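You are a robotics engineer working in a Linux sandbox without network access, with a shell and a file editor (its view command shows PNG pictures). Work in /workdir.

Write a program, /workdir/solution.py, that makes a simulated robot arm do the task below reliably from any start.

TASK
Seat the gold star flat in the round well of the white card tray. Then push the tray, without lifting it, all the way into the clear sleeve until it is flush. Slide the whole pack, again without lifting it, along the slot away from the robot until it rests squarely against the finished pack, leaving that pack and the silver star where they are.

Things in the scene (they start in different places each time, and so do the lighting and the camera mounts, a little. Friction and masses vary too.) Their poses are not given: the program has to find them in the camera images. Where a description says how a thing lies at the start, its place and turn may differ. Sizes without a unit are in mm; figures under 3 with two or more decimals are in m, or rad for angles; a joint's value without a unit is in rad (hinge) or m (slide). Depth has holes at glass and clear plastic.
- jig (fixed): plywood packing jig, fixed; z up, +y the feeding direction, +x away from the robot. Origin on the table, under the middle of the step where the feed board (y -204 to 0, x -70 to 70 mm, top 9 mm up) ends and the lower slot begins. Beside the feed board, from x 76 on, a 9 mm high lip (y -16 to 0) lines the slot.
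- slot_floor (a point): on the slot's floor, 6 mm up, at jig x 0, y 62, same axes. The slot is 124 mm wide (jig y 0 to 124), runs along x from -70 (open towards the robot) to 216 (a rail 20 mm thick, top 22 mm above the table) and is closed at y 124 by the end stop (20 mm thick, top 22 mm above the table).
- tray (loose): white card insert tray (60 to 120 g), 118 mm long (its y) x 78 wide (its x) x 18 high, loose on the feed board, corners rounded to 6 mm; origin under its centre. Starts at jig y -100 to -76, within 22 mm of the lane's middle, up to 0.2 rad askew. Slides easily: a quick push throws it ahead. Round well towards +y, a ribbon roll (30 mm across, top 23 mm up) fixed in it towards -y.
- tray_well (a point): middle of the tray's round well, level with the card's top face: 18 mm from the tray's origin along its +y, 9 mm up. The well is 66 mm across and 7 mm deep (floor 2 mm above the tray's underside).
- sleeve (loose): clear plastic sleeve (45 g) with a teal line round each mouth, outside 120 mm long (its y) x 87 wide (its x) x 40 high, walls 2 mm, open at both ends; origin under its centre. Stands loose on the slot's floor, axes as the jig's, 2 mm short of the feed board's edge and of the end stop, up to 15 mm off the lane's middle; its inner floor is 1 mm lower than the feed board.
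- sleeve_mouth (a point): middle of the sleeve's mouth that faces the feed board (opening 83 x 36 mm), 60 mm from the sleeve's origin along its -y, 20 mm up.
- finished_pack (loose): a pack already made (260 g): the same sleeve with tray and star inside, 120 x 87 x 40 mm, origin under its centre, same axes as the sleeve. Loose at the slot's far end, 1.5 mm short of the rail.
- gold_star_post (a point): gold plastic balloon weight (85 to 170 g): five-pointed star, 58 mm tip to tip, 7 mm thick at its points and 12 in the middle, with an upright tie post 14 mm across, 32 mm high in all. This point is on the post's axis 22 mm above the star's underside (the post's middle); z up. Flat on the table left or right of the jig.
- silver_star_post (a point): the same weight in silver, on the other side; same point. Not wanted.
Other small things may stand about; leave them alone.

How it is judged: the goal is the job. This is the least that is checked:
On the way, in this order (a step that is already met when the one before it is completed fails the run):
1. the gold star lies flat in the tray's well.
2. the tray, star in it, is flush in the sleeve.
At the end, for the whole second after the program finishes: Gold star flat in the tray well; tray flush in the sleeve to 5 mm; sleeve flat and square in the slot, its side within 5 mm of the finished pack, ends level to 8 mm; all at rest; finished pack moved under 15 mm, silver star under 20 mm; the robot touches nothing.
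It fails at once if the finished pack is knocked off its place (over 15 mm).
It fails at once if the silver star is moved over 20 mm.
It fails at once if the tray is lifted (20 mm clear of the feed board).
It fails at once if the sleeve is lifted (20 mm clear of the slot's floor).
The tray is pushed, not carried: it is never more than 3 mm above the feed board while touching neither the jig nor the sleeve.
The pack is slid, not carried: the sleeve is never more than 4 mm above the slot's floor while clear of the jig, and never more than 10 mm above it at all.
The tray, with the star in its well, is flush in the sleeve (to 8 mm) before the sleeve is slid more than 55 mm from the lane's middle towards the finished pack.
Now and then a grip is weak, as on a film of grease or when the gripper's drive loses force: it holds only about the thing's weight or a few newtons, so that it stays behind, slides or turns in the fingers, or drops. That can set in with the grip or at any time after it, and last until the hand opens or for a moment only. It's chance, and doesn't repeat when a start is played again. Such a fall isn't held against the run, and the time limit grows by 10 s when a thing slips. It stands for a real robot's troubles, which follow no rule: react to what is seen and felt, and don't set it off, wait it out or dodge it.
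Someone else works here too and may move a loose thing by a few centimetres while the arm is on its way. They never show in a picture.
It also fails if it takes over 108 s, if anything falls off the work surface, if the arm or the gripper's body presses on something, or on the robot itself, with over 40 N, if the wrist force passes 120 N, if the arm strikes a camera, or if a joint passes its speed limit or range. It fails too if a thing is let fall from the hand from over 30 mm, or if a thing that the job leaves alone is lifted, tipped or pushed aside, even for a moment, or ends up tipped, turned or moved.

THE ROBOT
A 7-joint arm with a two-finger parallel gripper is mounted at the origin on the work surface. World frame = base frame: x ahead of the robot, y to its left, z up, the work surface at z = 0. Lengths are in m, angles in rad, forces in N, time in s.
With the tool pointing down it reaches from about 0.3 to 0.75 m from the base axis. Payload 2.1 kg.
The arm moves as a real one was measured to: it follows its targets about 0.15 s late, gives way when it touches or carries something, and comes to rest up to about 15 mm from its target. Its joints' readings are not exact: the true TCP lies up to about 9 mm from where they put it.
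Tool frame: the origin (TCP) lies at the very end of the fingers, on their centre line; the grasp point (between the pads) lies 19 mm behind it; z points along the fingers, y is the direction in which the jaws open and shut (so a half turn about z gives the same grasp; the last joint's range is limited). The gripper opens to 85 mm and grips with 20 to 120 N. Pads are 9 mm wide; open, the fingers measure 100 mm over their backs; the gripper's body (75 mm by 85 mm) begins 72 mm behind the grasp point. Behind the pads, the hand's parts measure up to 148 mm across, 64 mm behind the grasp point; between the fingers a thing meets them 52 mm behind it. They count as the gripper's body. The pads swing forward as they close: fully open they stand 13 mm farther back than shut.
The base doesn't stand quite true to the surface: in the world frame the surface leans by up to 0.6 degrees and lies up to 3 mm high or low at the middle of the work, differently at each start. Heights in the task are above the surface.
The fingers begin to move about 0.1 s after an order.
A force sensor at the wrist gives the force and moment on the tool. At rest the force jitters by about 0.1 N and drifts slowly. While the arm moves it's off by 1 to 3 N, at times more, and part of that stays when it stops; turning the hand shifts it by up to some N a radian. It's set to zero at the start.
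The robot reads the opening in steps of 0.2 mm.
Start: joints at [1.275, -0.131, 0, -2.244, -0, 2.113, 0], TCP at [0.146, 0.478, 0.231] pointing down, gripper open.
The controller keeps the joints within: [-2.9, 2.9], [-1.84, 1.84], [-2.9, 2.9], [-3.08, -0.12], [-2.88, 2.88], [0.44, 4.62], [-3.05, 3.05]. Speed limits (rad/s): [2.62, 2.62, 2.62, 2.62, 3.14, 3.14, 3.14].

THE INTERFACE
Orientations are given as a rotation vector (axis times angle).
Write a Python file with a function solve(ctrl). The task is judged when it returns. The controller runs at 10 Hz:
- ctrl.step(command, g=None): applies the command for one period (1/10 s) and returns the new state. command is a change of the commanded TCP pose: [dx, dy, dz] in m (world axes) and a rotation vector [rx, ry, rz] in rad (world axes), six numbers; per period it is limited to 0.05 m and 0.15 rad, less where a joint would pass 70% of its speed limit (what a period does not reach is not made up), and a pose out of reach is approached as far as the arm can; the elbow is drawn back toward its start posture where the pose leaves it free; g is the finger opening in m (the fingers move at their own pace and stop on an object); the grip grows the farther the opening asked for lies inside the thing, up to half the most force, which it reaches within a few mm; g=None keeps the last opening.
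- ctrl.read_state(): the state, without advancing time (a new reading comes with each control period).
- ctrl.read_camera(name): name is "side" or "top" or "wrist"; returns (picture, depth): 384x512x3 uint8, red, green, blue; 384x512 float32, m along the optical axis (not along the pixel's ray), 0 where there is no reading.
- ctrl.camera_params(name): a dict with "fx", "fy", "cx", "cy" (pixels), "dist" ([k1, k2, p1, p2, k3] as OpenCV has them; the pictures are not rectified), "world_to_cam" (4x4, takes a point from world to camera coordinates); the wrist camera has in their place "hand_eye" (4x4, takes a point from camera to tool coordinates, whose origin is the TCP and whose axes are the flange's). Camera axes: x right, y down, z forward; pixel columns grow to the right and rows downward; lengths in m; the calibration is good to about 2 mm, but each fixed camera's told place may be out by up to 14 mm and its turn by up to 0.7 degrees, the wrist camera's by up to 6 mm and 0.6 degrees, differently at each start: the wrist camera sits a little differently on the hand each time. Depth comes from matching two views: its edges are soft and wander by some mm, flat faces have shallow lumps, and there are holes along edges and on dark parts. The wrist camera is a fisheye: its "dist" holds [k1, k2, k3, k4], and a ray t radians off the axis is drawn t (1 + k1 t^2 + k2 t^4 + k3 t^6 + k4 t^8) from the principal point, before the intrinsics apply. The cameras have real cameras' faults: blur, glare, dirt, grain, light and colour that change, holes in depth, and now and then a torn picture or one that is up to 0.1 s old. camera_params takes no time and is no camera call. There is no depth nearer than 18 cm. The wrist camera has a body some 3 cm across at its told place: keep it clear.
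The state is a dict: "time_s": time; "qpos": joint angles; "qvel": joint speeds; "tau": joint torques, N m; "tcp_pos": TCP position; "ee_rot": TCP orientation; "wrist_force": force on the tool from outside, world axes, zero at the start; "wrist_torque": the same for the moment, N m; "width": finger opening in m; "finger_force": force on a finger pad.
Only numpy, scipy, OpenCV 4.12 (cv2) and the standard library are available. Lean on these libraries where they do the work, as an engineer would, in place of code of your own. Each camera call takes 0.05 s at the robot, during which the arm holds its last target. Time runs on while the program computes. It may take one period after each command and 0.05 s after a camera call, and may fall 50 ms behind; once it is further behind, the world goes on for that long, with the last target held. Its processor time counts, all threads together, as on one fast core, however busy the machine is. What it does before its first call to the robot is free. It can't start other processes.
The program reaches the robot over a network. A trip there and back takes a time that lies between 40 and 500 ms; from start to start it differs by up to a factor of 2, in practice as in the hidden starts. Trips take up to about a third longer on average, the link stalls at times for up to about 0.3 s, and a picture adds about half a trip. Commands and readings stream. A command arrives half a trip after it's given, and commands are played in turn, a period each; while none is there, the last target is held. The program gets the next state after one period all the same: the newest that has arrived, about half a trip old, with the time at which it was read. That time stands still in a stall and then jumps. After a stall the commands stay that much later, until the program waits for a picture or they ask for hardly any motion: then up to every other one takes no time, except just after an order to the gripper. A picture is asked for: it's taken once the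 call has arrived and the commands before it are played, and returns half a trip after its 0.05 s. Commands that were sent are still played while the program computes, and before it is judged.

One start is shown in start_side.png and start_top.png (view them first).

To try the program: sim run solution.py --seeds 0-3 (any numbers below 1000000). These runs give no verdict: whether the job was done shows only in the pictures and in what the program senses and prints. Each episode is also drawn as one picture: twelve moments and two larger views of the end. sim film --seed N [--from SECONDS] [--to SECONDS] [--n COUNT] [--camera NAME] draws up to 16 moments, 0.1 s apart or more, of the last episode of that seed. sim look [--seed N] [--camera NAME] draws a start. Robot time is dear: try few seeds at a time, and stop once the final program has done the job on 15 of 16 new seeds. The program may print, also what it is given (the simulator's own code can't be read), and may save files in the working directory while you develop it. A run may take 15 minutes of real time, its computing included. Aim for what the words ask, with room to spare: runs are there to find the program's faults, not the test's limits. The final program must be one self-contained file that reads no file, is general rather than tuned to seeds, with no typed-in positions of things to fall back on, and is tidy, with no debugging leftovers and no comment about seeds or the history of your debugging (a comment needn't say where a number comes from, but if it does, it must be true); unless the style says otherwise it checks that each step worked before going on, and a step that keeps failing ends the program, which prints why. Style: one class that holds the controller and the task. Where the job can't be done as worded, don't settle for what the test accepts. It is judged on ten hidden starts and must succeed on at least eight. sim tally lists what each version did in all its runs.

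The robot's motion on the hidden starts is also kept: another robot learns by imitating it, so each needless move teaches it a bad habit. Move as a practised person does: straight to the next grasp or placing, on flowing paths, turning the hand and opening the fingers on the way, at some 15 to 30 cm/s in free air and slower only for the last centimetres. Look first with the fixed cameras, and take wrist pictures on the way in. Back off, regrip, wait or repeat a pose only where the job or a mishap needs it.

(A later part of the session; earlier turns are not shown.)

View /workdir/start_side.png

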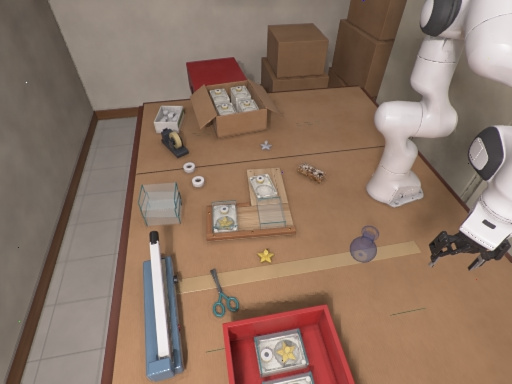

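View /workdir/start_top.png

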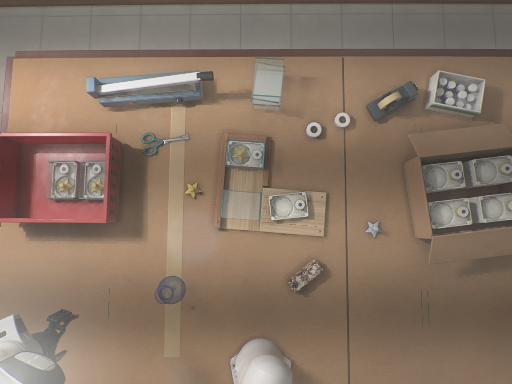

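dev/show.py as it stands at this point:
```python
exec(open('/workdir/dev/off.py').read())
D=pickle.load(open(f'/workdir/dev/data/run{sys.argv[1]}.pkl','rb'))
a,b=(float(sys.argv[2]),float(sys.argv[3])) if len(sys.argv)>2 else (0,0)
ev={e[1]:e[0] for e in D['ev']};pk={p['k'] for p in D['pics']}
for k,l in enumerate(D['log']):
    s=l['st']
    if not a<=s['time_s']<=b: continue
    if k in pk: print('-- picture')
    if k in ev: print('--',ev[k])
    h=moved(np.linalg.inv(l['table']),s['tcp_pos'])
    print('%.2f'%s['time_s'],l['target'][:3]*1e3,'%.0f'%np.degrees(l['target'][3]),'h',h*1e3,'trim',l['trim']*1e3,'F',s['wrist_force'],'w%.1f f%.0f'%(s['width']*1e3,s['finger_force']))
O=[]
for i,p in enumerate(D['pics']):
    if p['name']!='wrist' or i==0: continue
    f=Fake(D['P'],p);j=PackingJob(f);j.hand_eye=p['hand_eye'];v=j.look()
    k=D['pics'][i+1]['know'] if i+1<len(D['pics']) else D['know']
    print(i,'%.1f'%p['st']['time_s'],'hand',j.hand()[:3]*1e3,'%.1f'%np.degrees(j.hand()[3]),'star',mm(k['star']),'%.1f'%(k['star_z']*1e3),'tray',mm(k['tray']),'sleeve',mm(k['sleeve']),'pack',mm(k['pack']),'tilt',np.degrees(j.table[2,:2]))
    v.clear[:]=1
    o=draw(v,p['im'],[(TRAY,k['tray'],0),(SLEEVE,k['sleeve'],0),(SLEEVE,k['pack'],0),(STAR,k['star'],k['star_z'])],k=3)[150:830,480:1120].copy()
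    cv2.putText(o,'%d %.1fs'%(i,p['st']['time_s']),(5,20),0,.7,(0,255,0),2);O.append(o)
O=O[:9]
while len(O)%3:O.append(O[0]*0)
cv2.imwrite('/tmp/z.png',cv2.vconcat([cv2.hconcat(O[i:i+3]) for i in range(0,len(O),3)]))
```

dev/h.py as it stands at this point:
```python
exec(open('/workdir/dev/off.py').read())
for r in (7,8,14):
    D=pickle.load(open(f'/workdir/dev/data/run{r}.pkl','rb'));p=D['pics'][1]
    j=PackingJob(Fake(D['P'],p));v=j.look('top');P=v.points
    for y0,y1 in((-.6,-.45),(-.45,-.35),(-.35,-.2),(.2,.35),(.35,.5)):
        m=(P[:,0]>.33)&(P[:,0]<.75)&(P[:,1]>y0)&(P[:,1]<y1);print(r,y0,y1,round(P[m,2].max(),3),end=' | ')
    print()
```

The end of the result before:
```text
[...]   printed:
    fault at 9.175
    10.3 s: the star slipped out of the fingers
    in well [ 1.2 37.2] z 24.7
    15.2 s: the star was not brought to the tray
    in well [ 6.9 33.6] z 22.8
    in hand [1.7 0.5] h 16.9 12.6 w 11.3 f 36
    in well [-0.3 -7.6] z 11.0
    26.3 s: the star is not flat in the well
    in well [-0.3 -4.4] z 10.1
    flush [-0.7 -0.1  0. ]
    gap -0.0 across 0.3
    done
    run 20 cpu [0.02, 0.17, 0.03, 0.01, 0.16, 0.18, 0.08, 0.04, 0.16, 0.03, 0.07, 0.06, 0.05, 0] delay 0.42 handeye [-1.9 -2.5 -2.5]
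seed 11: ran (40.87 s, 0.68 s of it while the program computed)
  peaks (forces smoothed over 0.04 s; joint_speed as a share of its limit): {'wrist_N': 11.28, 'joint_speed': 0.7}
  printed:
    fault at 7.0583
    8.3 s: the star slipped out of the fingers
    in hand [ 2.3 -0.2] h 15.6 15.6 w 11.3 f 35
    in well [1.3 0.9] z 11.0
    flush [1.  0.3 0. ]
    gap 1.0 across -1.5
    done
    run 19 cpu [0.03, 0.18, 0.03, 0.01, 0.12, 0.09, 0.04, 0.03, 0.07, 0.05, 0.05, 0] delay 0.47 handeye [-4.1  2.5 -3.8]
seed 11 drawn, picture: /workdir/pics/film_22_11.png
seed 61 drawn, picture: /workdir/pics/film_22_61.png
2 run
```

```bash
cd /workdir; python3 dev/show.py 20 13.5 28.5 | awk 'NR%3==0||/--/||/hand/' | cut -c1-130;  cp /tmp/z.png /tmp/a.png; python3 dev/show.py 19 8 12 | awk 'NR%3==0||/--/||/hand/' | cut -c1-130; python3 - <<'E'
import pickle,numpy as np
D=pickle.load(open('/workdir/dev/data/run19.pkl','rb'))
v=np.array([np.abs(l['st']['qvel'])/[2.62,2.62,2.62,2.62,3.14,3.14,3.14] for l in D['log']]);k=v.max(1).argmax();print(D['log'][k]['st']['time_s'],v[k].round(2),np.round(D['log'][k]['st']['qpos'],2))
E
```

View /tmp/a.png

```text
13.81 [ 497.5 -107.2   40.2] 105 h [ 495.7 -109.8   38.6] trim [ 2.8 -4.7  4.2] F [-0.4 -0.3 -0.4] w34.0 f0
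14.09 [ 498.3 -109.9   36.8] 105 h [ 499.3 -109.    40.5] trim [ 2.8 -3.3  4.6] F [-0.3  0.6 -0.2] w34.0 f0
-- grip
14.59 [ 498.4 -110.4   36.2] 105 h [ 500.1 -110.6   40.7] trim [ 1.3 -1.8  3.4] F [-0.1  0.7 -0.3] w34.0 f0
14.85 [ 498.4 -110.4   36.2] 105 h [ 498.2 -112.9   38.1] trim [ 1.3 -1.8  3.4] F [-0.1  0.3 -0.1] w29.2 f0
-- place_star
15.09 [ 498.4 -110.4   37.6] 105 h [ 498.2 -111.2   37.7] trim [ 1.3 -1.8  3.4] F [-0.   0.7 -0.4] w11.3 f33
15.38 [ 498.4 -110.4   42.9] 105 h [ 498.  -113.3   38.2] trim [ 1.3 -1.8  3.4] F [ 0.8 -0.3  0.9] w10.6 f1
15.71 [ 498.4 -110.4   49.6] 105 h [ 499.1 -112.6   39.9] trim [ 1.3 -1.8  3.4] F [-0.4 -0.4 -0.4] w10.6 f0
15.99 [494.8 -97.8  93.1] 105 h [ 500.3 -115.6   46.7] trim [-0.4  0.7  3. ] F [-0.   0.1 -0.8] w34.0 f0
16.31 [490.3 -82.3 115. ] 105 h [ 500.8 -112.7   52.3] trim [0.2 0.1 3.4] F [-0.4 -0.5 -1.8] w42.0 f0
16.59 [490.3 -82.3 115. ] 105 h [506.5 -95.8  97.8] trim [0.2 0.1 3.4] F [ 0.5 -0.   0.2] w42.0 f0
16.85 [490.3 -82.3 115. ] 105 h [495.5 -80.3 119.8] trim [0.2 0.1 3.4] F [-0.7  0.8  1.2] w42.0 f0
-- picture
-- pick_star
17.77 [490.3 -82.2 114.7] 105 h [493.1 -82.7 120.2] trim [0.2 0.1 3.4] F [-0.5 -0.2 -0.3] w42.0 f0
18.04 [490.8 -81.3  97.7] 101 h [493.  -82.  120.1] trim [-0.6  0.3  2. ] F [-0.5 -1.  -0. ] w34.7 f0
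18.36 [492.5 -89.7  63.7] 100 h [486.1 -77.7 107.8] trim [-0.6  0.3  2. ] F [0.  0.4 0.8] w34.0 f0
18.63 [493.7 -96.7  50.5] 100 h [485.2 -83.1  75.1] trim [-0.6  0.3  2. ] F [ 0.1 -0.2 -0.2] w34.0 f0
18.88 [ 494.7 -102.6   41.9] 100 h [486.  -87.   51.1] trim [-0.6  0.3  2. ] F [-0.5 -0.  -0.6] w34.0 f0
19.25 [ 495.  -104.5   39.2] 100 h [488.3 -92.8  41.3] trim [-0.6  0.3  2. ] F [-0.7  1.  -0.1] w34.0 f0
19.57 [ 495.  -104.5   39.2] 100 h [ 494.3 -102.1   36.8] trim [-0.6  0.3  2. ] F [-0.4 -0.1 -0.4] w34.0 f0
19.87 [ 495.  -104.5   39.2] 100 h [ 494.9 -100.4   37. ] trim [-0.4 -1.9  3.5] F [-0.5  0.4 -0.4] w34.0 f0
20.16 [ 495.  -104.5   39.2] 100 h [ 495.1 -102.5   37.5] trim [-0.5 -2.8  3.9] F [-0.6  0.1 -0.3] w34.0 f0
20.47 [ 495.5 -107.    35.7] 100 h [ 495.2 -104.2   38.3] trim [-0.5 -2.6  4.4] F [-0.4  0.3 -0.2] w34.0 f0
-- grip
20.94 [ 495.5 -107.4   35. ] 100 h [ 494.3 -109.3   37.8] trim [-0.6 -2.7  4.6] F [-0.4 -0.1 -0.4] w34.0 f0
21.26 [ 495.5 -107.4   35. ] 100 h [ 494.7 -107.8   37.6] trim [-0.6 -2.7  4.6] F [-0.3  0.3  0.1] w11.3 f36
-- place_star
21.48 [ 495.5 -107.4   41.7] 100 h [ 494.7 -107.9   37.6] trim [-0.6 -2.7  4.6] F [-0.4  0.5 -0.2] w11.3 f36
21.75 [493.7 -95.2  75.7] 101 h [ 494.9 -108.3   37.7] trim [-0.6 -2.7  4.6] F [-0.3  0.8 -0.9] w11.3 f36
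22.06 [487.9 -58.4  82. ] 105 h [ 499.9 -112.    63. ] trim [-0.6 -2.7  4.6] F [ 0.4 -1.2 -1. ] w11.3 f36
22.35 [487.7 -56.6  82. ] 106 h [490.3 -70.6  85.3] trim [-0.6 -2.7  4.6] F [-1.8  0.7 -0. ] w11.3 f36
22.68 [487.7 -56.6  82. ] 106 h [485.5 -60.6  85.4] trim [-0.6 -2.7  4.6] F [-0.1 -0.1 -1.2] w11.3 f36
-- picture
23.32 [489.2 -60.7  76.7] 105 h [490.3 -58.1  85.9] trim [-1.2 -2.2  3.4] F [-0.5  0.1 -1.2] w11.3 f36
23.66 [494.4 -78.3  53. ] 104 h [487.9 -59.8  81.6] trim [-2.2 -1.4  1.6] F [-0.3  0.1 -1. ] w11.3 f36
23.91 [495.  -80.3  40.8] 104 h [486.2 -72.1  66.8] trim [-1.6 -1.2  2.1] F [-0.2  0.4 -0.4] w11.3 f36
24.23 [495.  -80.3  37.3] 104 h [490.1 -81.7  42.8] trim [-0.2 -0.7  2.2] F [-0.1  0.  -1.2] w11.3 f36
24.54 [495.  -80.3  37.3] 104 h [490.4 -80.9  36.4] trim [ 1.8 -0.4  2.3] F [-0.5 -0.  -1.1] w11.3 f36
24.86 [495.  -80.3  37.3] 104 h [494.5 -80.6  38.2] trim [ 2.3 -0.3  2.3] F [-0.3  0.1 -1.1] w11.3 f36
25.16 [495.  -80.3  27.2] 104 h [495.5 -80.   37.7] trim [ 2.1 -0.3  2. ] F [-0.3  0.1 -1.1] w11.3 f36
25.45 [495.  -80.3  23.6] 104 h [494.3 -79.5  31.9] trim [ 2.2 -0.7  2.2] F [-0.3  0.1 -1. ] w11.3 f36
25.75 [495.  -80.3  23.6] 104 h [494.3 -80.4  25.9] trim [ 2.6 -0.8  2.1] F [-2.4  0.1  3.6] w11.3 f36
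-- picture
26.38 [495.8 -80.   22.8] 104 h [496.5 -79.8  24. ] trim [ 2.6 -0.8  2.1] F [-0.3  0.2 -0.1] w42.0 f0
26.68 [495.8 -80.   24.1] 104 h [496.8 -79.9  24.1] trim [ 2.6 -0.8  2.1] F [-0.3  0.3 -0.1] w34.3 f0
26.95 [495.6 -79.5  54.9] 104 h [497.4 -80.2  24.2] trim [ 1.7 -0.7  1.2] F [-0.3  0.4  0.1] w37.6 f0
27.27 [489.8 -59.6 102.1] 104 h [499.8 -80.6  35.3] trim [ 0.8 -0.6  1.4] F [-0.6  0.2 -0.6] w42.0 f0
27.57 [486.4 -48.  115. ] 104 h [499.6 -68.7  88.9] trim [ 0.8 -0.6  1.4] F [ 0.3 -0.4  0.5] w42.0 f0
-- picture
-- take_tray
2 5.4 hand [ 539.4 -325.    69.1] 88.9 star [499.6 -91.4  -9.9] 0.0 tray [489.9 -69.5 194.8] sleeve [472.   87.    4.3] pack [645.
3 10.3 hand [488.5 -61.1  81.3] 104.5 star [499.6 -91.4  -9.9] 0.0 tray [489.9 -69.5 194.8] sleeve [472.   87.    4.3] pack [645.5
4 11.5 hand [490.1 -62.8 117. ] 104.4 star [ 498.2 -111.2    0. ] 24.7 tray [487.5 -66.  195.3] sleeve [472.   87.    4.3] pack [6
5 17.5 hand [493.  -83.2 120.5] 105.0 star [485.5 -60.6   0. ] 22.8 tray [489.8 -64.3 195.6] sleeve [472.   87.    4.3] pack [645.
6 23.1 hand [490.1 -60.   86.2] 105.4 star [494.3 -80.4   0.1] 73.6 tray [489.7 -61.3 194.2] sleeve [472.   87.    4.3] pack [645.
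7 26.3 hand [496.5 -79.7  24. ] 104.4 star [493.8 -77.  213.9] 11.0 tray [491.1 -67.  193.8] sleeve [472.   87.    4.3] pack [645.
8 28.2 hand [484.6 -44.2 115.2] 104.6 star [492.1 -79.1  -2.3] 10.1 tray [488.5 -66.  194.1] sleeve [472.   87.    4.3] pack [645.
9 31.7 hand [481.6 -31.7  23. ] 103.9 star [492.1 -79.1  -2.3] 10.1 tray [490.5 -76.1   4.3] sleeve [472.   87.    4.3] pack [645.
10 35.6 hand [ 494.9 -109.1   23.4] -86.2 star [492.1 -79.1  -2.3] 10.1 tray [477.1  -3.4   2.3] sleeve [473.2  93.5   2.3] pack [
11 38.8 hand [476.4 -36.6  22.7] -88.9 star [492.1 -79.1  -2.3] 10.1 tray [476.4  -3.1   2. ] sleeve [472.7  95.6   2.5] pack [645
12 42.5 hand [478.   31.7  15.1] -87.6 star [492.1 -79.1  -2.3] 10.1 tray [557.4  99.2   2.6] sleeve [558.1  99.3   2.6] pack [645
-- picture
8.52 [481.7  14.3  87. ] 87 h [483.6   5.8  79.2] trim [0.1 1.1 1.9] F [-0.  -0.5  0.1] w10.6 f0
8.81 [476.3  49.  112.8] 87 h [483.4   9.4  80.2] trim [-0.1  1.   2.4] F [-0.1 -1.2  0.4] w30.1 f0
9.12 [475.8  52.1 115. ] 87 h [480.   45.9 102.6] trim [-0.2  0.4  2.6] F [-0.1 -0.6  0.4] w42.0 f0
-- picture
-- pick_star
10.06 [469.8  51.7 112.8] 94 h [474.5  54.3 117.8] trim [ 0.3 -0.6  1.4] F [-0.1  0.1  0.3] w42.0 f0
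10.35 [454.7  50.3 106.2] 114 h [473.1  54.7 115.6] trim [ 0.3 -0.6  1.4] F [ 0.8 -0.2 -0.1] w34.0 f0
10.68 [439.1  48.9  99.4] 135 h [461.   54.2 104.8] trim [ 0.3 -0.6  1.4] F [0.4 0.5 0.6] w34.0 f0
10.97 [423.9  47.5  92. ] 155 h [446.5  51.2  97.1] trim [ 0.3 -0.6  1.4] F [1.  0.5 0.4] w34.0 f0
11.28 [419.4  45.9  66.1] 166 h [431.5  48.1  90.7] trim [ 0.3 -0.6  1.4] F [0.8 0.1 0.3] w34.0 f0
11.55 [423.5  44.8  43.3] 166 h [418.9  42.2  80.5] trim [ 0.3 -0.6  1.4] F [-0.6 -0.1  0. ] w34.0 f0
11.87 [426.6  44.   33.3] 166 h [417.4  40.1  54.8] trim [ 0.3 -0.6  1.4] F [-0.5  0.2  0.4] w34.0 f0
2 3.3 hand [355.6 263.   71.3] 3.4 star [474.1  22.2 -19.3] 0.0 tray [482.8  -2.2 176.8] sleeve [494.9 172.6  -8.6] pack [673.  16
3 8.3 hand [483.6   6.7  79.2] 86.5 star [474.1  22.2 -19.3] 0.0 tray [482.8  -2.2 176.8] sleeve [494.9 172.6  -8.6] pack [673.  1
4 9.7 hand [474.5  54.1 117.8] 87.1 star [481.7   7.5   0. ] 7.1 tray [482.8  -2.2 176.8] sleeve [494.9 172.6  -8.6] pack [673.  1
5 16.1 hand [484.5   7.   80. ] 87.6 star [501.7 -23.   23.1] 64.4 tray [504.5  -3.3 173.7] sleeve [494.9 172.6  -8.6] pack [673. 
6 19.4 hand [504.9 -23.2  27.9] 83.9 star [501.8 -22.8 163.7] 11.0 tray [504.9  -4.  174.7] sleeve [494.9 172.6  -8.6] pack [673. 
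7 21.7 hand [508.2  32.5  22.7] 84.9 star [501.8 -22.8 163.7] 11.0 tray [504.8  -3.3  -8.6] sleeve [494.9 172.6  -8.6] pack [673. 
8 25.6 hand [501.8 -38.8  22.7] -98.4 star [501.8 -22.8 163.7] 11.0 tray [504.6  85.7  -6.6] sleeve [515.8 182.1  -6.6] pack [673.
9 28.8 hand [497.8  50.6  21.9] -106.8 star [501.8 -22.8 163.7] 11.0 tray [502.1  84.6  -6.2] sleeve [515.1 183.3  -6.7] pack [673
10 32.7 hand [506.9 120.2  12.5] -96.5 star [501.8 -22.8 163.7] 11.0 tray [610.  172.8  -6.5] sleeve [609.  172.9  -6.5] pack [696
14.1417 [0.   0.07 0.13 0.01 0.7  0.11 0.58] [ 0.06  0.06 -0.04 -2.75 -0.77  3.04 -2.11]
```

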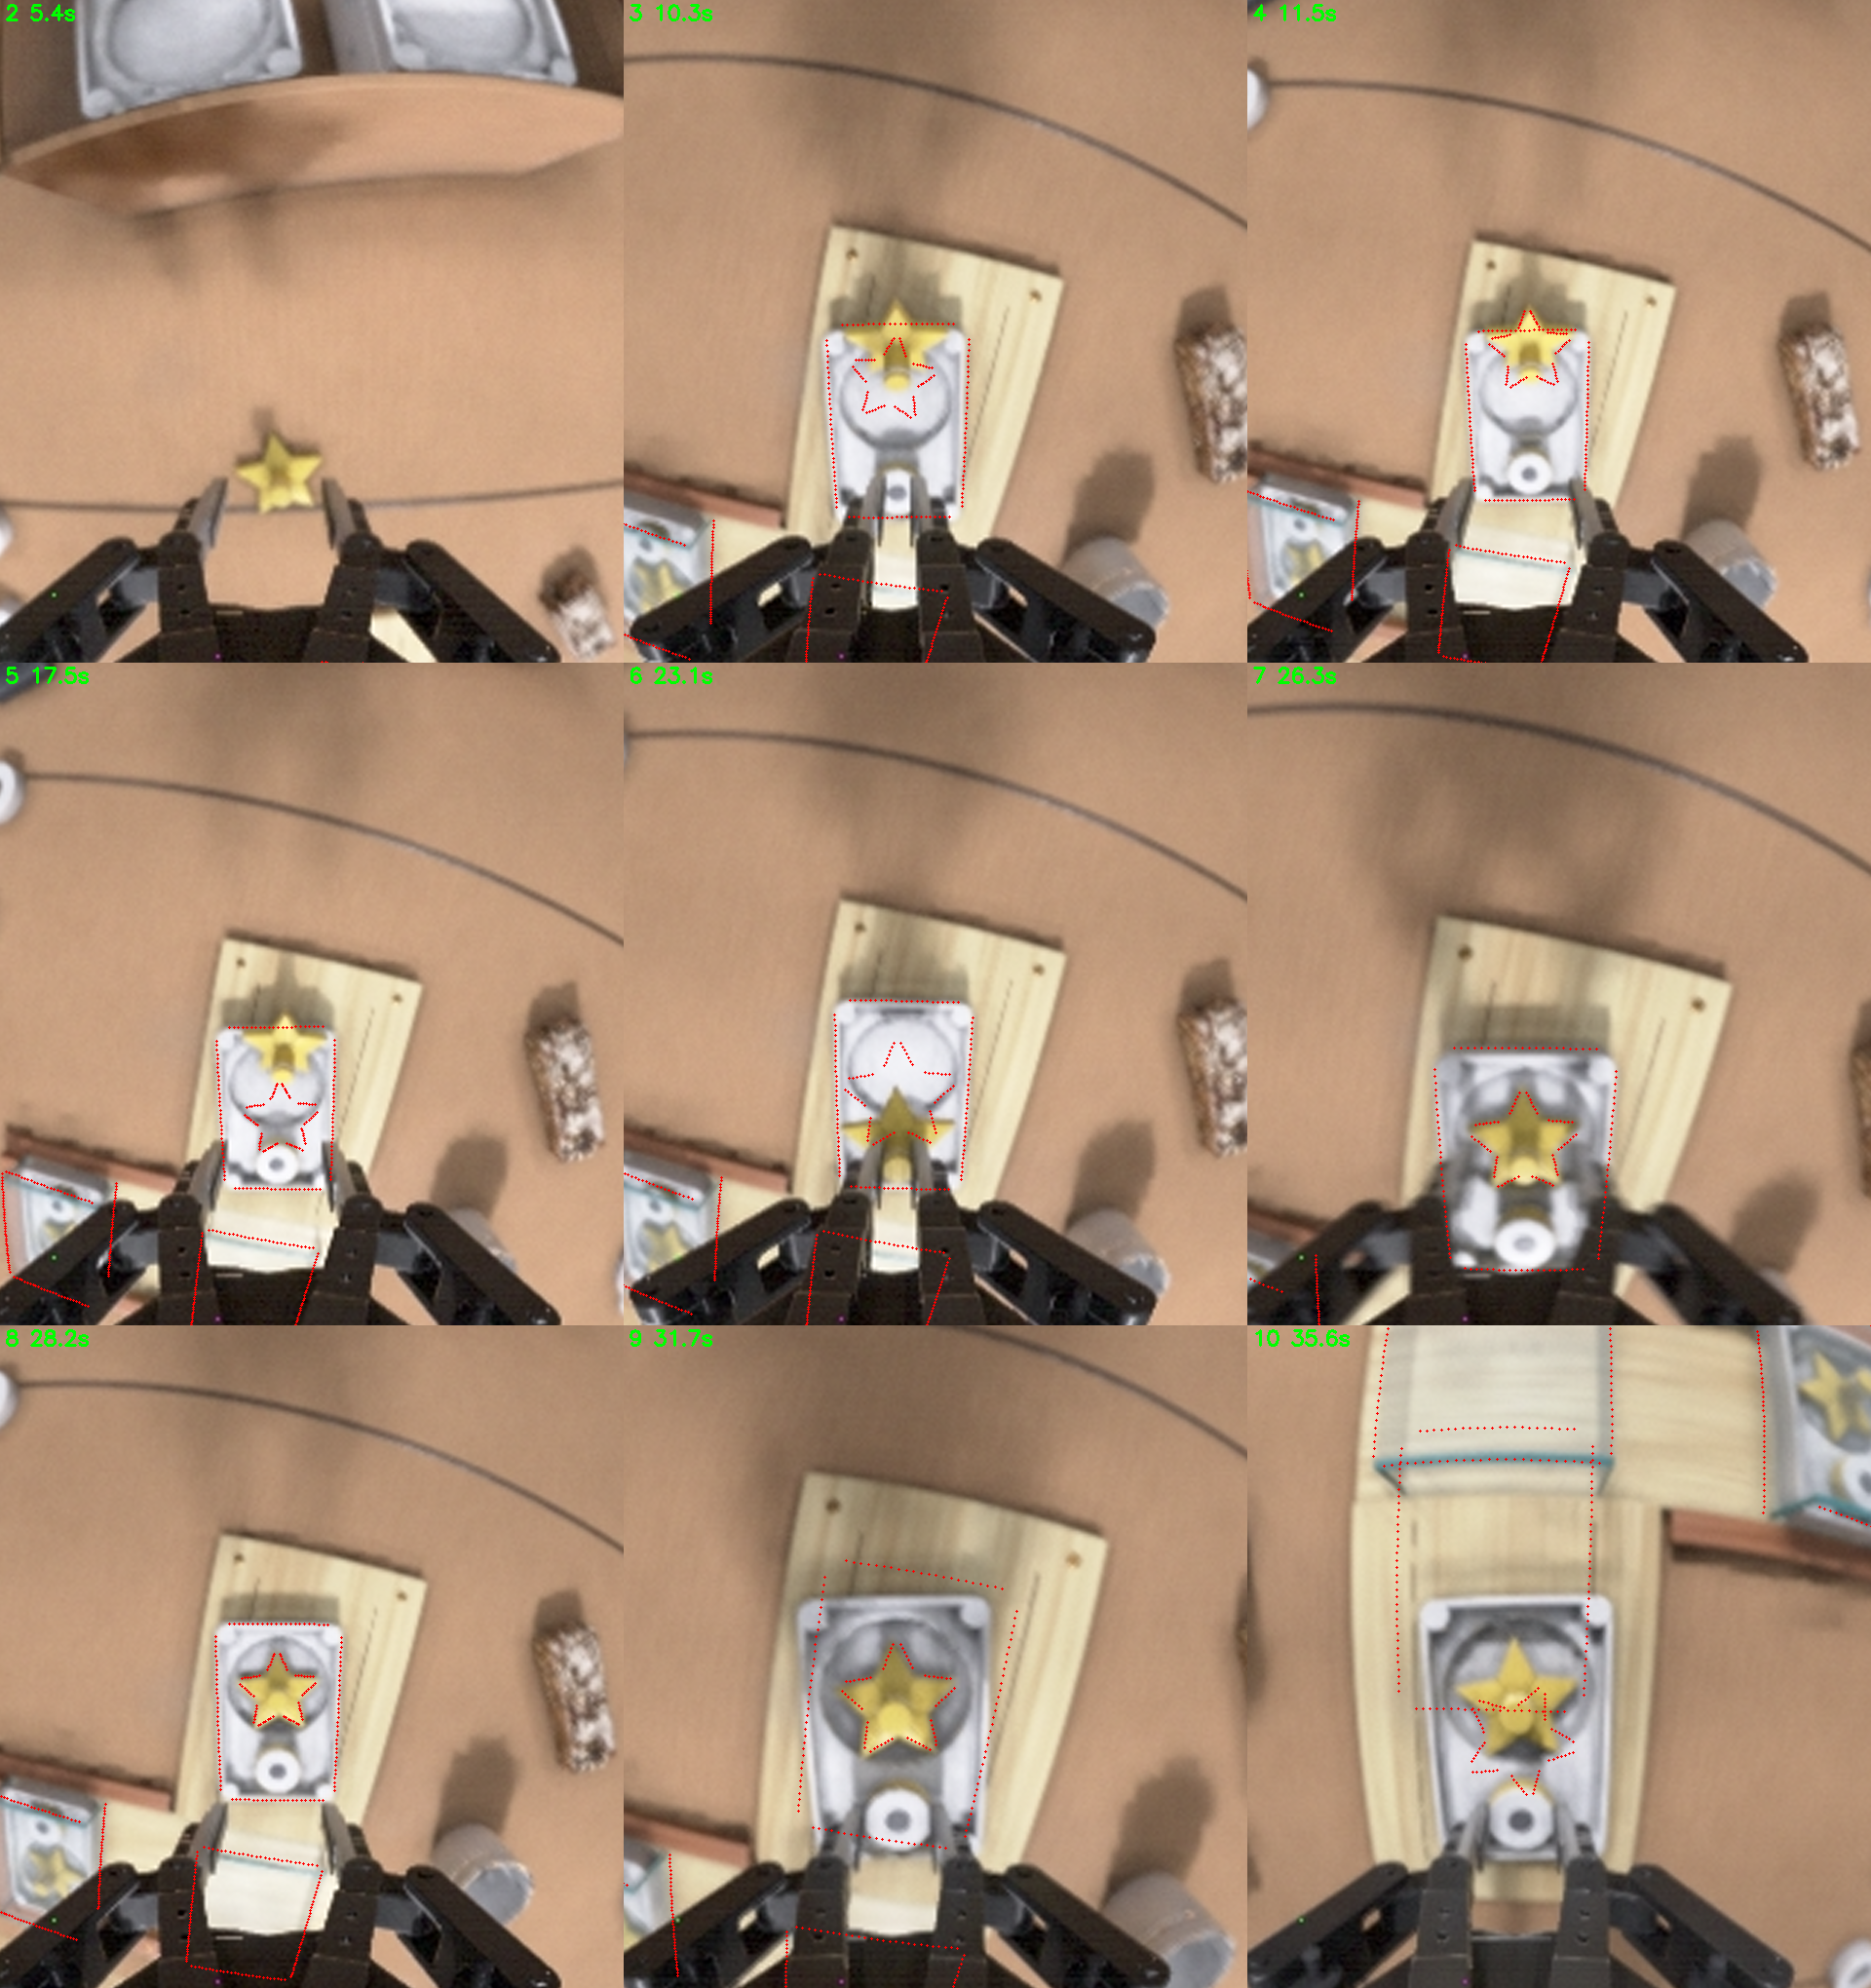

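```bash
cd /workdir; python3 - <<'E'
exec(open('dev/off.py').read())
for r in (19,20,17,14):
    D=pickle.load(open(f'dev/data/run{r}.pkl','rb'))
    print(r,[round(np.degrees((Rotation.from_rotvec(D['log'][p['k']-1]['aim'][1])*Rotation.from_rotvec(p['st']['ee_rot']).inv()).magnitude()),1) for p in D['pics'][2:]])
E
python3 dev/show.py 19 21.6 33 | awk 'NR%3==0||/--/' | cut -c1-130
```

View /tmp/z.png

```text
19 [np.float64(0.9), np.float64(0.6), np.float64(0.5), np.float64(1.0), np.float64(0.3), np.float64(0.4), np.float64(0.6), np.float64(0.5), np.float64(0.9), np.float64(0.4)]
20 [np.float64(0.2), np.float64(0.6), np.float64(0.4), np.float64(1.5), np.float64(1.4), np.float64(0.5), np.float64(0.7), np.float64(0.4), np.float64(0.6), np.float64(0.3), np.float64(0.8), np.float64(0.3)]
17 [np.float64(1.0), np.float64(0.8), np.float64(1.4), np.float64(0.6), np.float64(0.5), np.float64(0.4), np.float64(0.3), np.float64(0.4)]
14 [np.float64(1.0), np.float64(0.6), np.float64(0.4), np.float64(0.4), np.float64(0.6), np.float64(0.5), np.float64(1.0), np.float64(0.3)]
-- picture
-- steer_tray
21.88 [508.6  31.7  22. ] 84 h [508.2  32.5  22.7] trim [ 1.1 -0.9  1.3] F [-0.  -0.1  0.8] w27.2 f32
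22.18 [516.5  29.8  21.8] 71 h [508.2  32.5  22.7] trim [ 1.1 -1.3  1.3] F [-0.  -0.1  0.8] w27.2 f32
22.45 [527.5  23.8  21.7] 50 h [510.2  31.6  22.7] trim [ 1.1 -1.3  1.3] F [ 0.1  0.5 -0.4] w27.2 f32
22.78 [535.7  14.   21.7] 30 h [522.7  25.2  22.7] trim [ 1.1 -1.3  1.3] F [-0.1 -0.3  0.4] w28.1 f20
23.07 [539.7   2.1  21.7] 9 h [532.5  17.3  22.7] trim [ 1.1 -1.3  1.3] F [-0.1  0.3  0.5] w28.1 f20
23.35 [539.4 -10.6  21.7] -12 h [538.6   7.   22.6] trim [ 1.1 -1.3  1.3] F [0.1 1.1 1.2] w28.1 f20
23.68 [534.6 -22.3  21.7] -32 h [540.9  -6.9  22.4] trim [ 1.1 -1.3  1.3] F [-0.6  0.2  0.4] w28.1 f20
23.93 [526.  -31.6  21.7] -53 h [539.8 -17.7  22.4] trim [ 1.1 -1.3  1.3] F [-0.6  0.6  0.4] w28.1 f20
24.28 [514.7 -37.3  21.7] -73 h [535.4 -30.3  22.4] trim [ 1.1 -1.3  1.3] F [-0.5 -0.2  2.8] w27.2 f32
24.57 [502.8 -38.8  21.7] -93 h [524.9 -36.2  22.4] trim [ 1.1 -1.3  1.3] F [0.  1.3 3.5] w27.2 f32
24.85 [498.9 -38.8  21.7] -99 h [513.6 -38.9  22.4] trim [ 1.1 -1.3  1.3] F [-0.5  0.7  3.2] w27.2 f32
25.17 [498.9 -38.8  21.7] -99 h [503.7 -38.9  22.4] trim [ 1.1 -1.3  1.3] F [0.5 1.3 2.4] w27.2 f32
-- picture
25.88 [498.8 -35.5  22. ] -99 h [501.8 -38.8  22.7] trim [ 0.3 -1.3  1.3] F [0.  1.1 3. ] w27.2 f32
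26.22 [497.6 -14.8  21.9] -103 h [501.6 -38.6  22.6] trim [-1.  -1.3  1.3] F [ 0.3 -0.6  3.4] w27.2 f32
26.52 [496.5   8.4  21.7] -106 h [499.6 -25.3  22.7] trim [-1.4 -1.3  1.3] F [ 0.1 -2.6  4.1] w27.2 f32
26.80 [496.9  23.1  21.7] -107 h [497.7  -5.5  22.9] trim [-1.6 -1.4  1.3] F [ 0.2 -2.   4.3] w27.2 f32
27.11 [497.7  30.   21.7] -107 h [496.6  13.4  23. ] trim [-1.7 -1.3  1.3] F [-0.  -2.1  4.2] w27.2 f32
27.42 [498.9  40.5  21.7] -107 h [496.3  21.6  23.1] trim [-1.5 -1.2  1.3] F [-0.  -2.3  4.2] w27.2 f32
27.71 [500.   49.5  21.7] -107 h [496.3  31.3  23.2] trim [-1.1 -0.9  1.3] F [ 0.1 -2.   3.5] w27.2 f32
28.02 [500.2  51.1  21.7] -107 h [496.2  43.4  23.3] trim [-0.  -1.   1.3] F [-0.4 -0.9  2.2] w27.2 f32
28.30 [500.2  51.1  21.7] -107 h [497.3  48.5  23.3] trim [ 0.5 -1.1  1.3] F [-1.2 -1.3  3.4] w27.2 f32
-- picture
-- push_tray
28.96 [497.8  50.6  22.6] -107 h [498.   50.1  22. ] trim [ 1.1 -0.9  1.3] F [-0.2  0.1  0.4] w38.0 f0
29.25 [497.1  42.7  34. ] -105 h [498.   50.1  21.9] trim [ 1.1 -0.9  1.3] F [-0.1  0.4  0.5] w38.0 f0
29.53 [494.2  12.   31.5] -97 h [499.3  46.6  23.8] trim [ 1.1 -0.9  1.3] F [0.  0.6 0.1] w38.0 f0
29.86 [494.6  14.1  16.2] -96 h [500.   15.   33.2] trim [ 1.1 -0.9  1.3] F [ 0.3 -0.8  1.3] w38.0 f0
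30.16 [497.3  36.2  14.5] -96 h [493.2   5.8  22.9] trim [ 1.1 -0.9  1.3] F [-0.5 -0.7  0.1] w38.0 f0
30.47 [500.3  60.   14.5] -96 h [495.   24.1  14.1] trim [ 2.1 -0.9  1.3] F [-0.5 -1.1  1. ] w38.0 f1
30.76 [503.2  83.8  14.5] -97 h [498.   43.1  14.7] trim [ 2.1 -0.9  1.3] F [-1.  -3.5  0.9] w38.0 f2
31.03 [506.  105.9  14.5] -97 h [500.3  62.7  15.1] trim [ 2.1 -0.9  1.3] F [-1.4 -6.1  1.8] w38.0 f3
31.36 [507.5 118.5  14.5] -97 h [503.   88.2  14.8] trim [ 2.2 -0.9  1.3] F [-1.3 -5.2  1.4] w38.0 f3
31.67 [508.7 128.9  14.5] -97 h [504.9 105.4  14.6] trim [ 2.7 -0.9  1.3] F [-1.7 -5.2  1.7] w38.0 f3
31.95 [509.5 135.9  14.5] -97 h [506.  114.6  14.6] trim [ 3.  -0.9  1.3] F [-1.9 -5.2  1.3] w38.0 f3
32.25 [509.5 135.9  14.5] -97 h [506.7 120.4  13.8] trim [ 3.  -0.9  1.3] F [ -4.  -10.7   3.2] w38.0 f5
-- picture
-- slide_pack
32.91 [506.9 119.6  12.5] -97 h [506.9 120.2  12.5] trim [ 1.1 -0.9  1.3] F [ -4.1 -10.    3.3] w38.0 f5
3 8.3 hand [483.6   6.7  79.2] 86.5 star [474.1  22.2 -19.3] 0.0 tray [482.8  -2.2 176.8] sleeve [494.9 172.6  -8.6] pack [673.  1
6 19.4 hand [504.9 -23.2  27.9] 83.9 star [501.8 -22.8 163.7] 11.0 tray [504.9  -4.  174.7] sleeve [494.9 172.6  -8.6] pack [673. 
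9 28.8 hand [497.8  50.6  21.9] -106.8 star [501.8 -22.8 163.7] 11.0 tray [502.1  84.6  -6.2] sleeve [515.1 183.3  -6.7] pack [673
```

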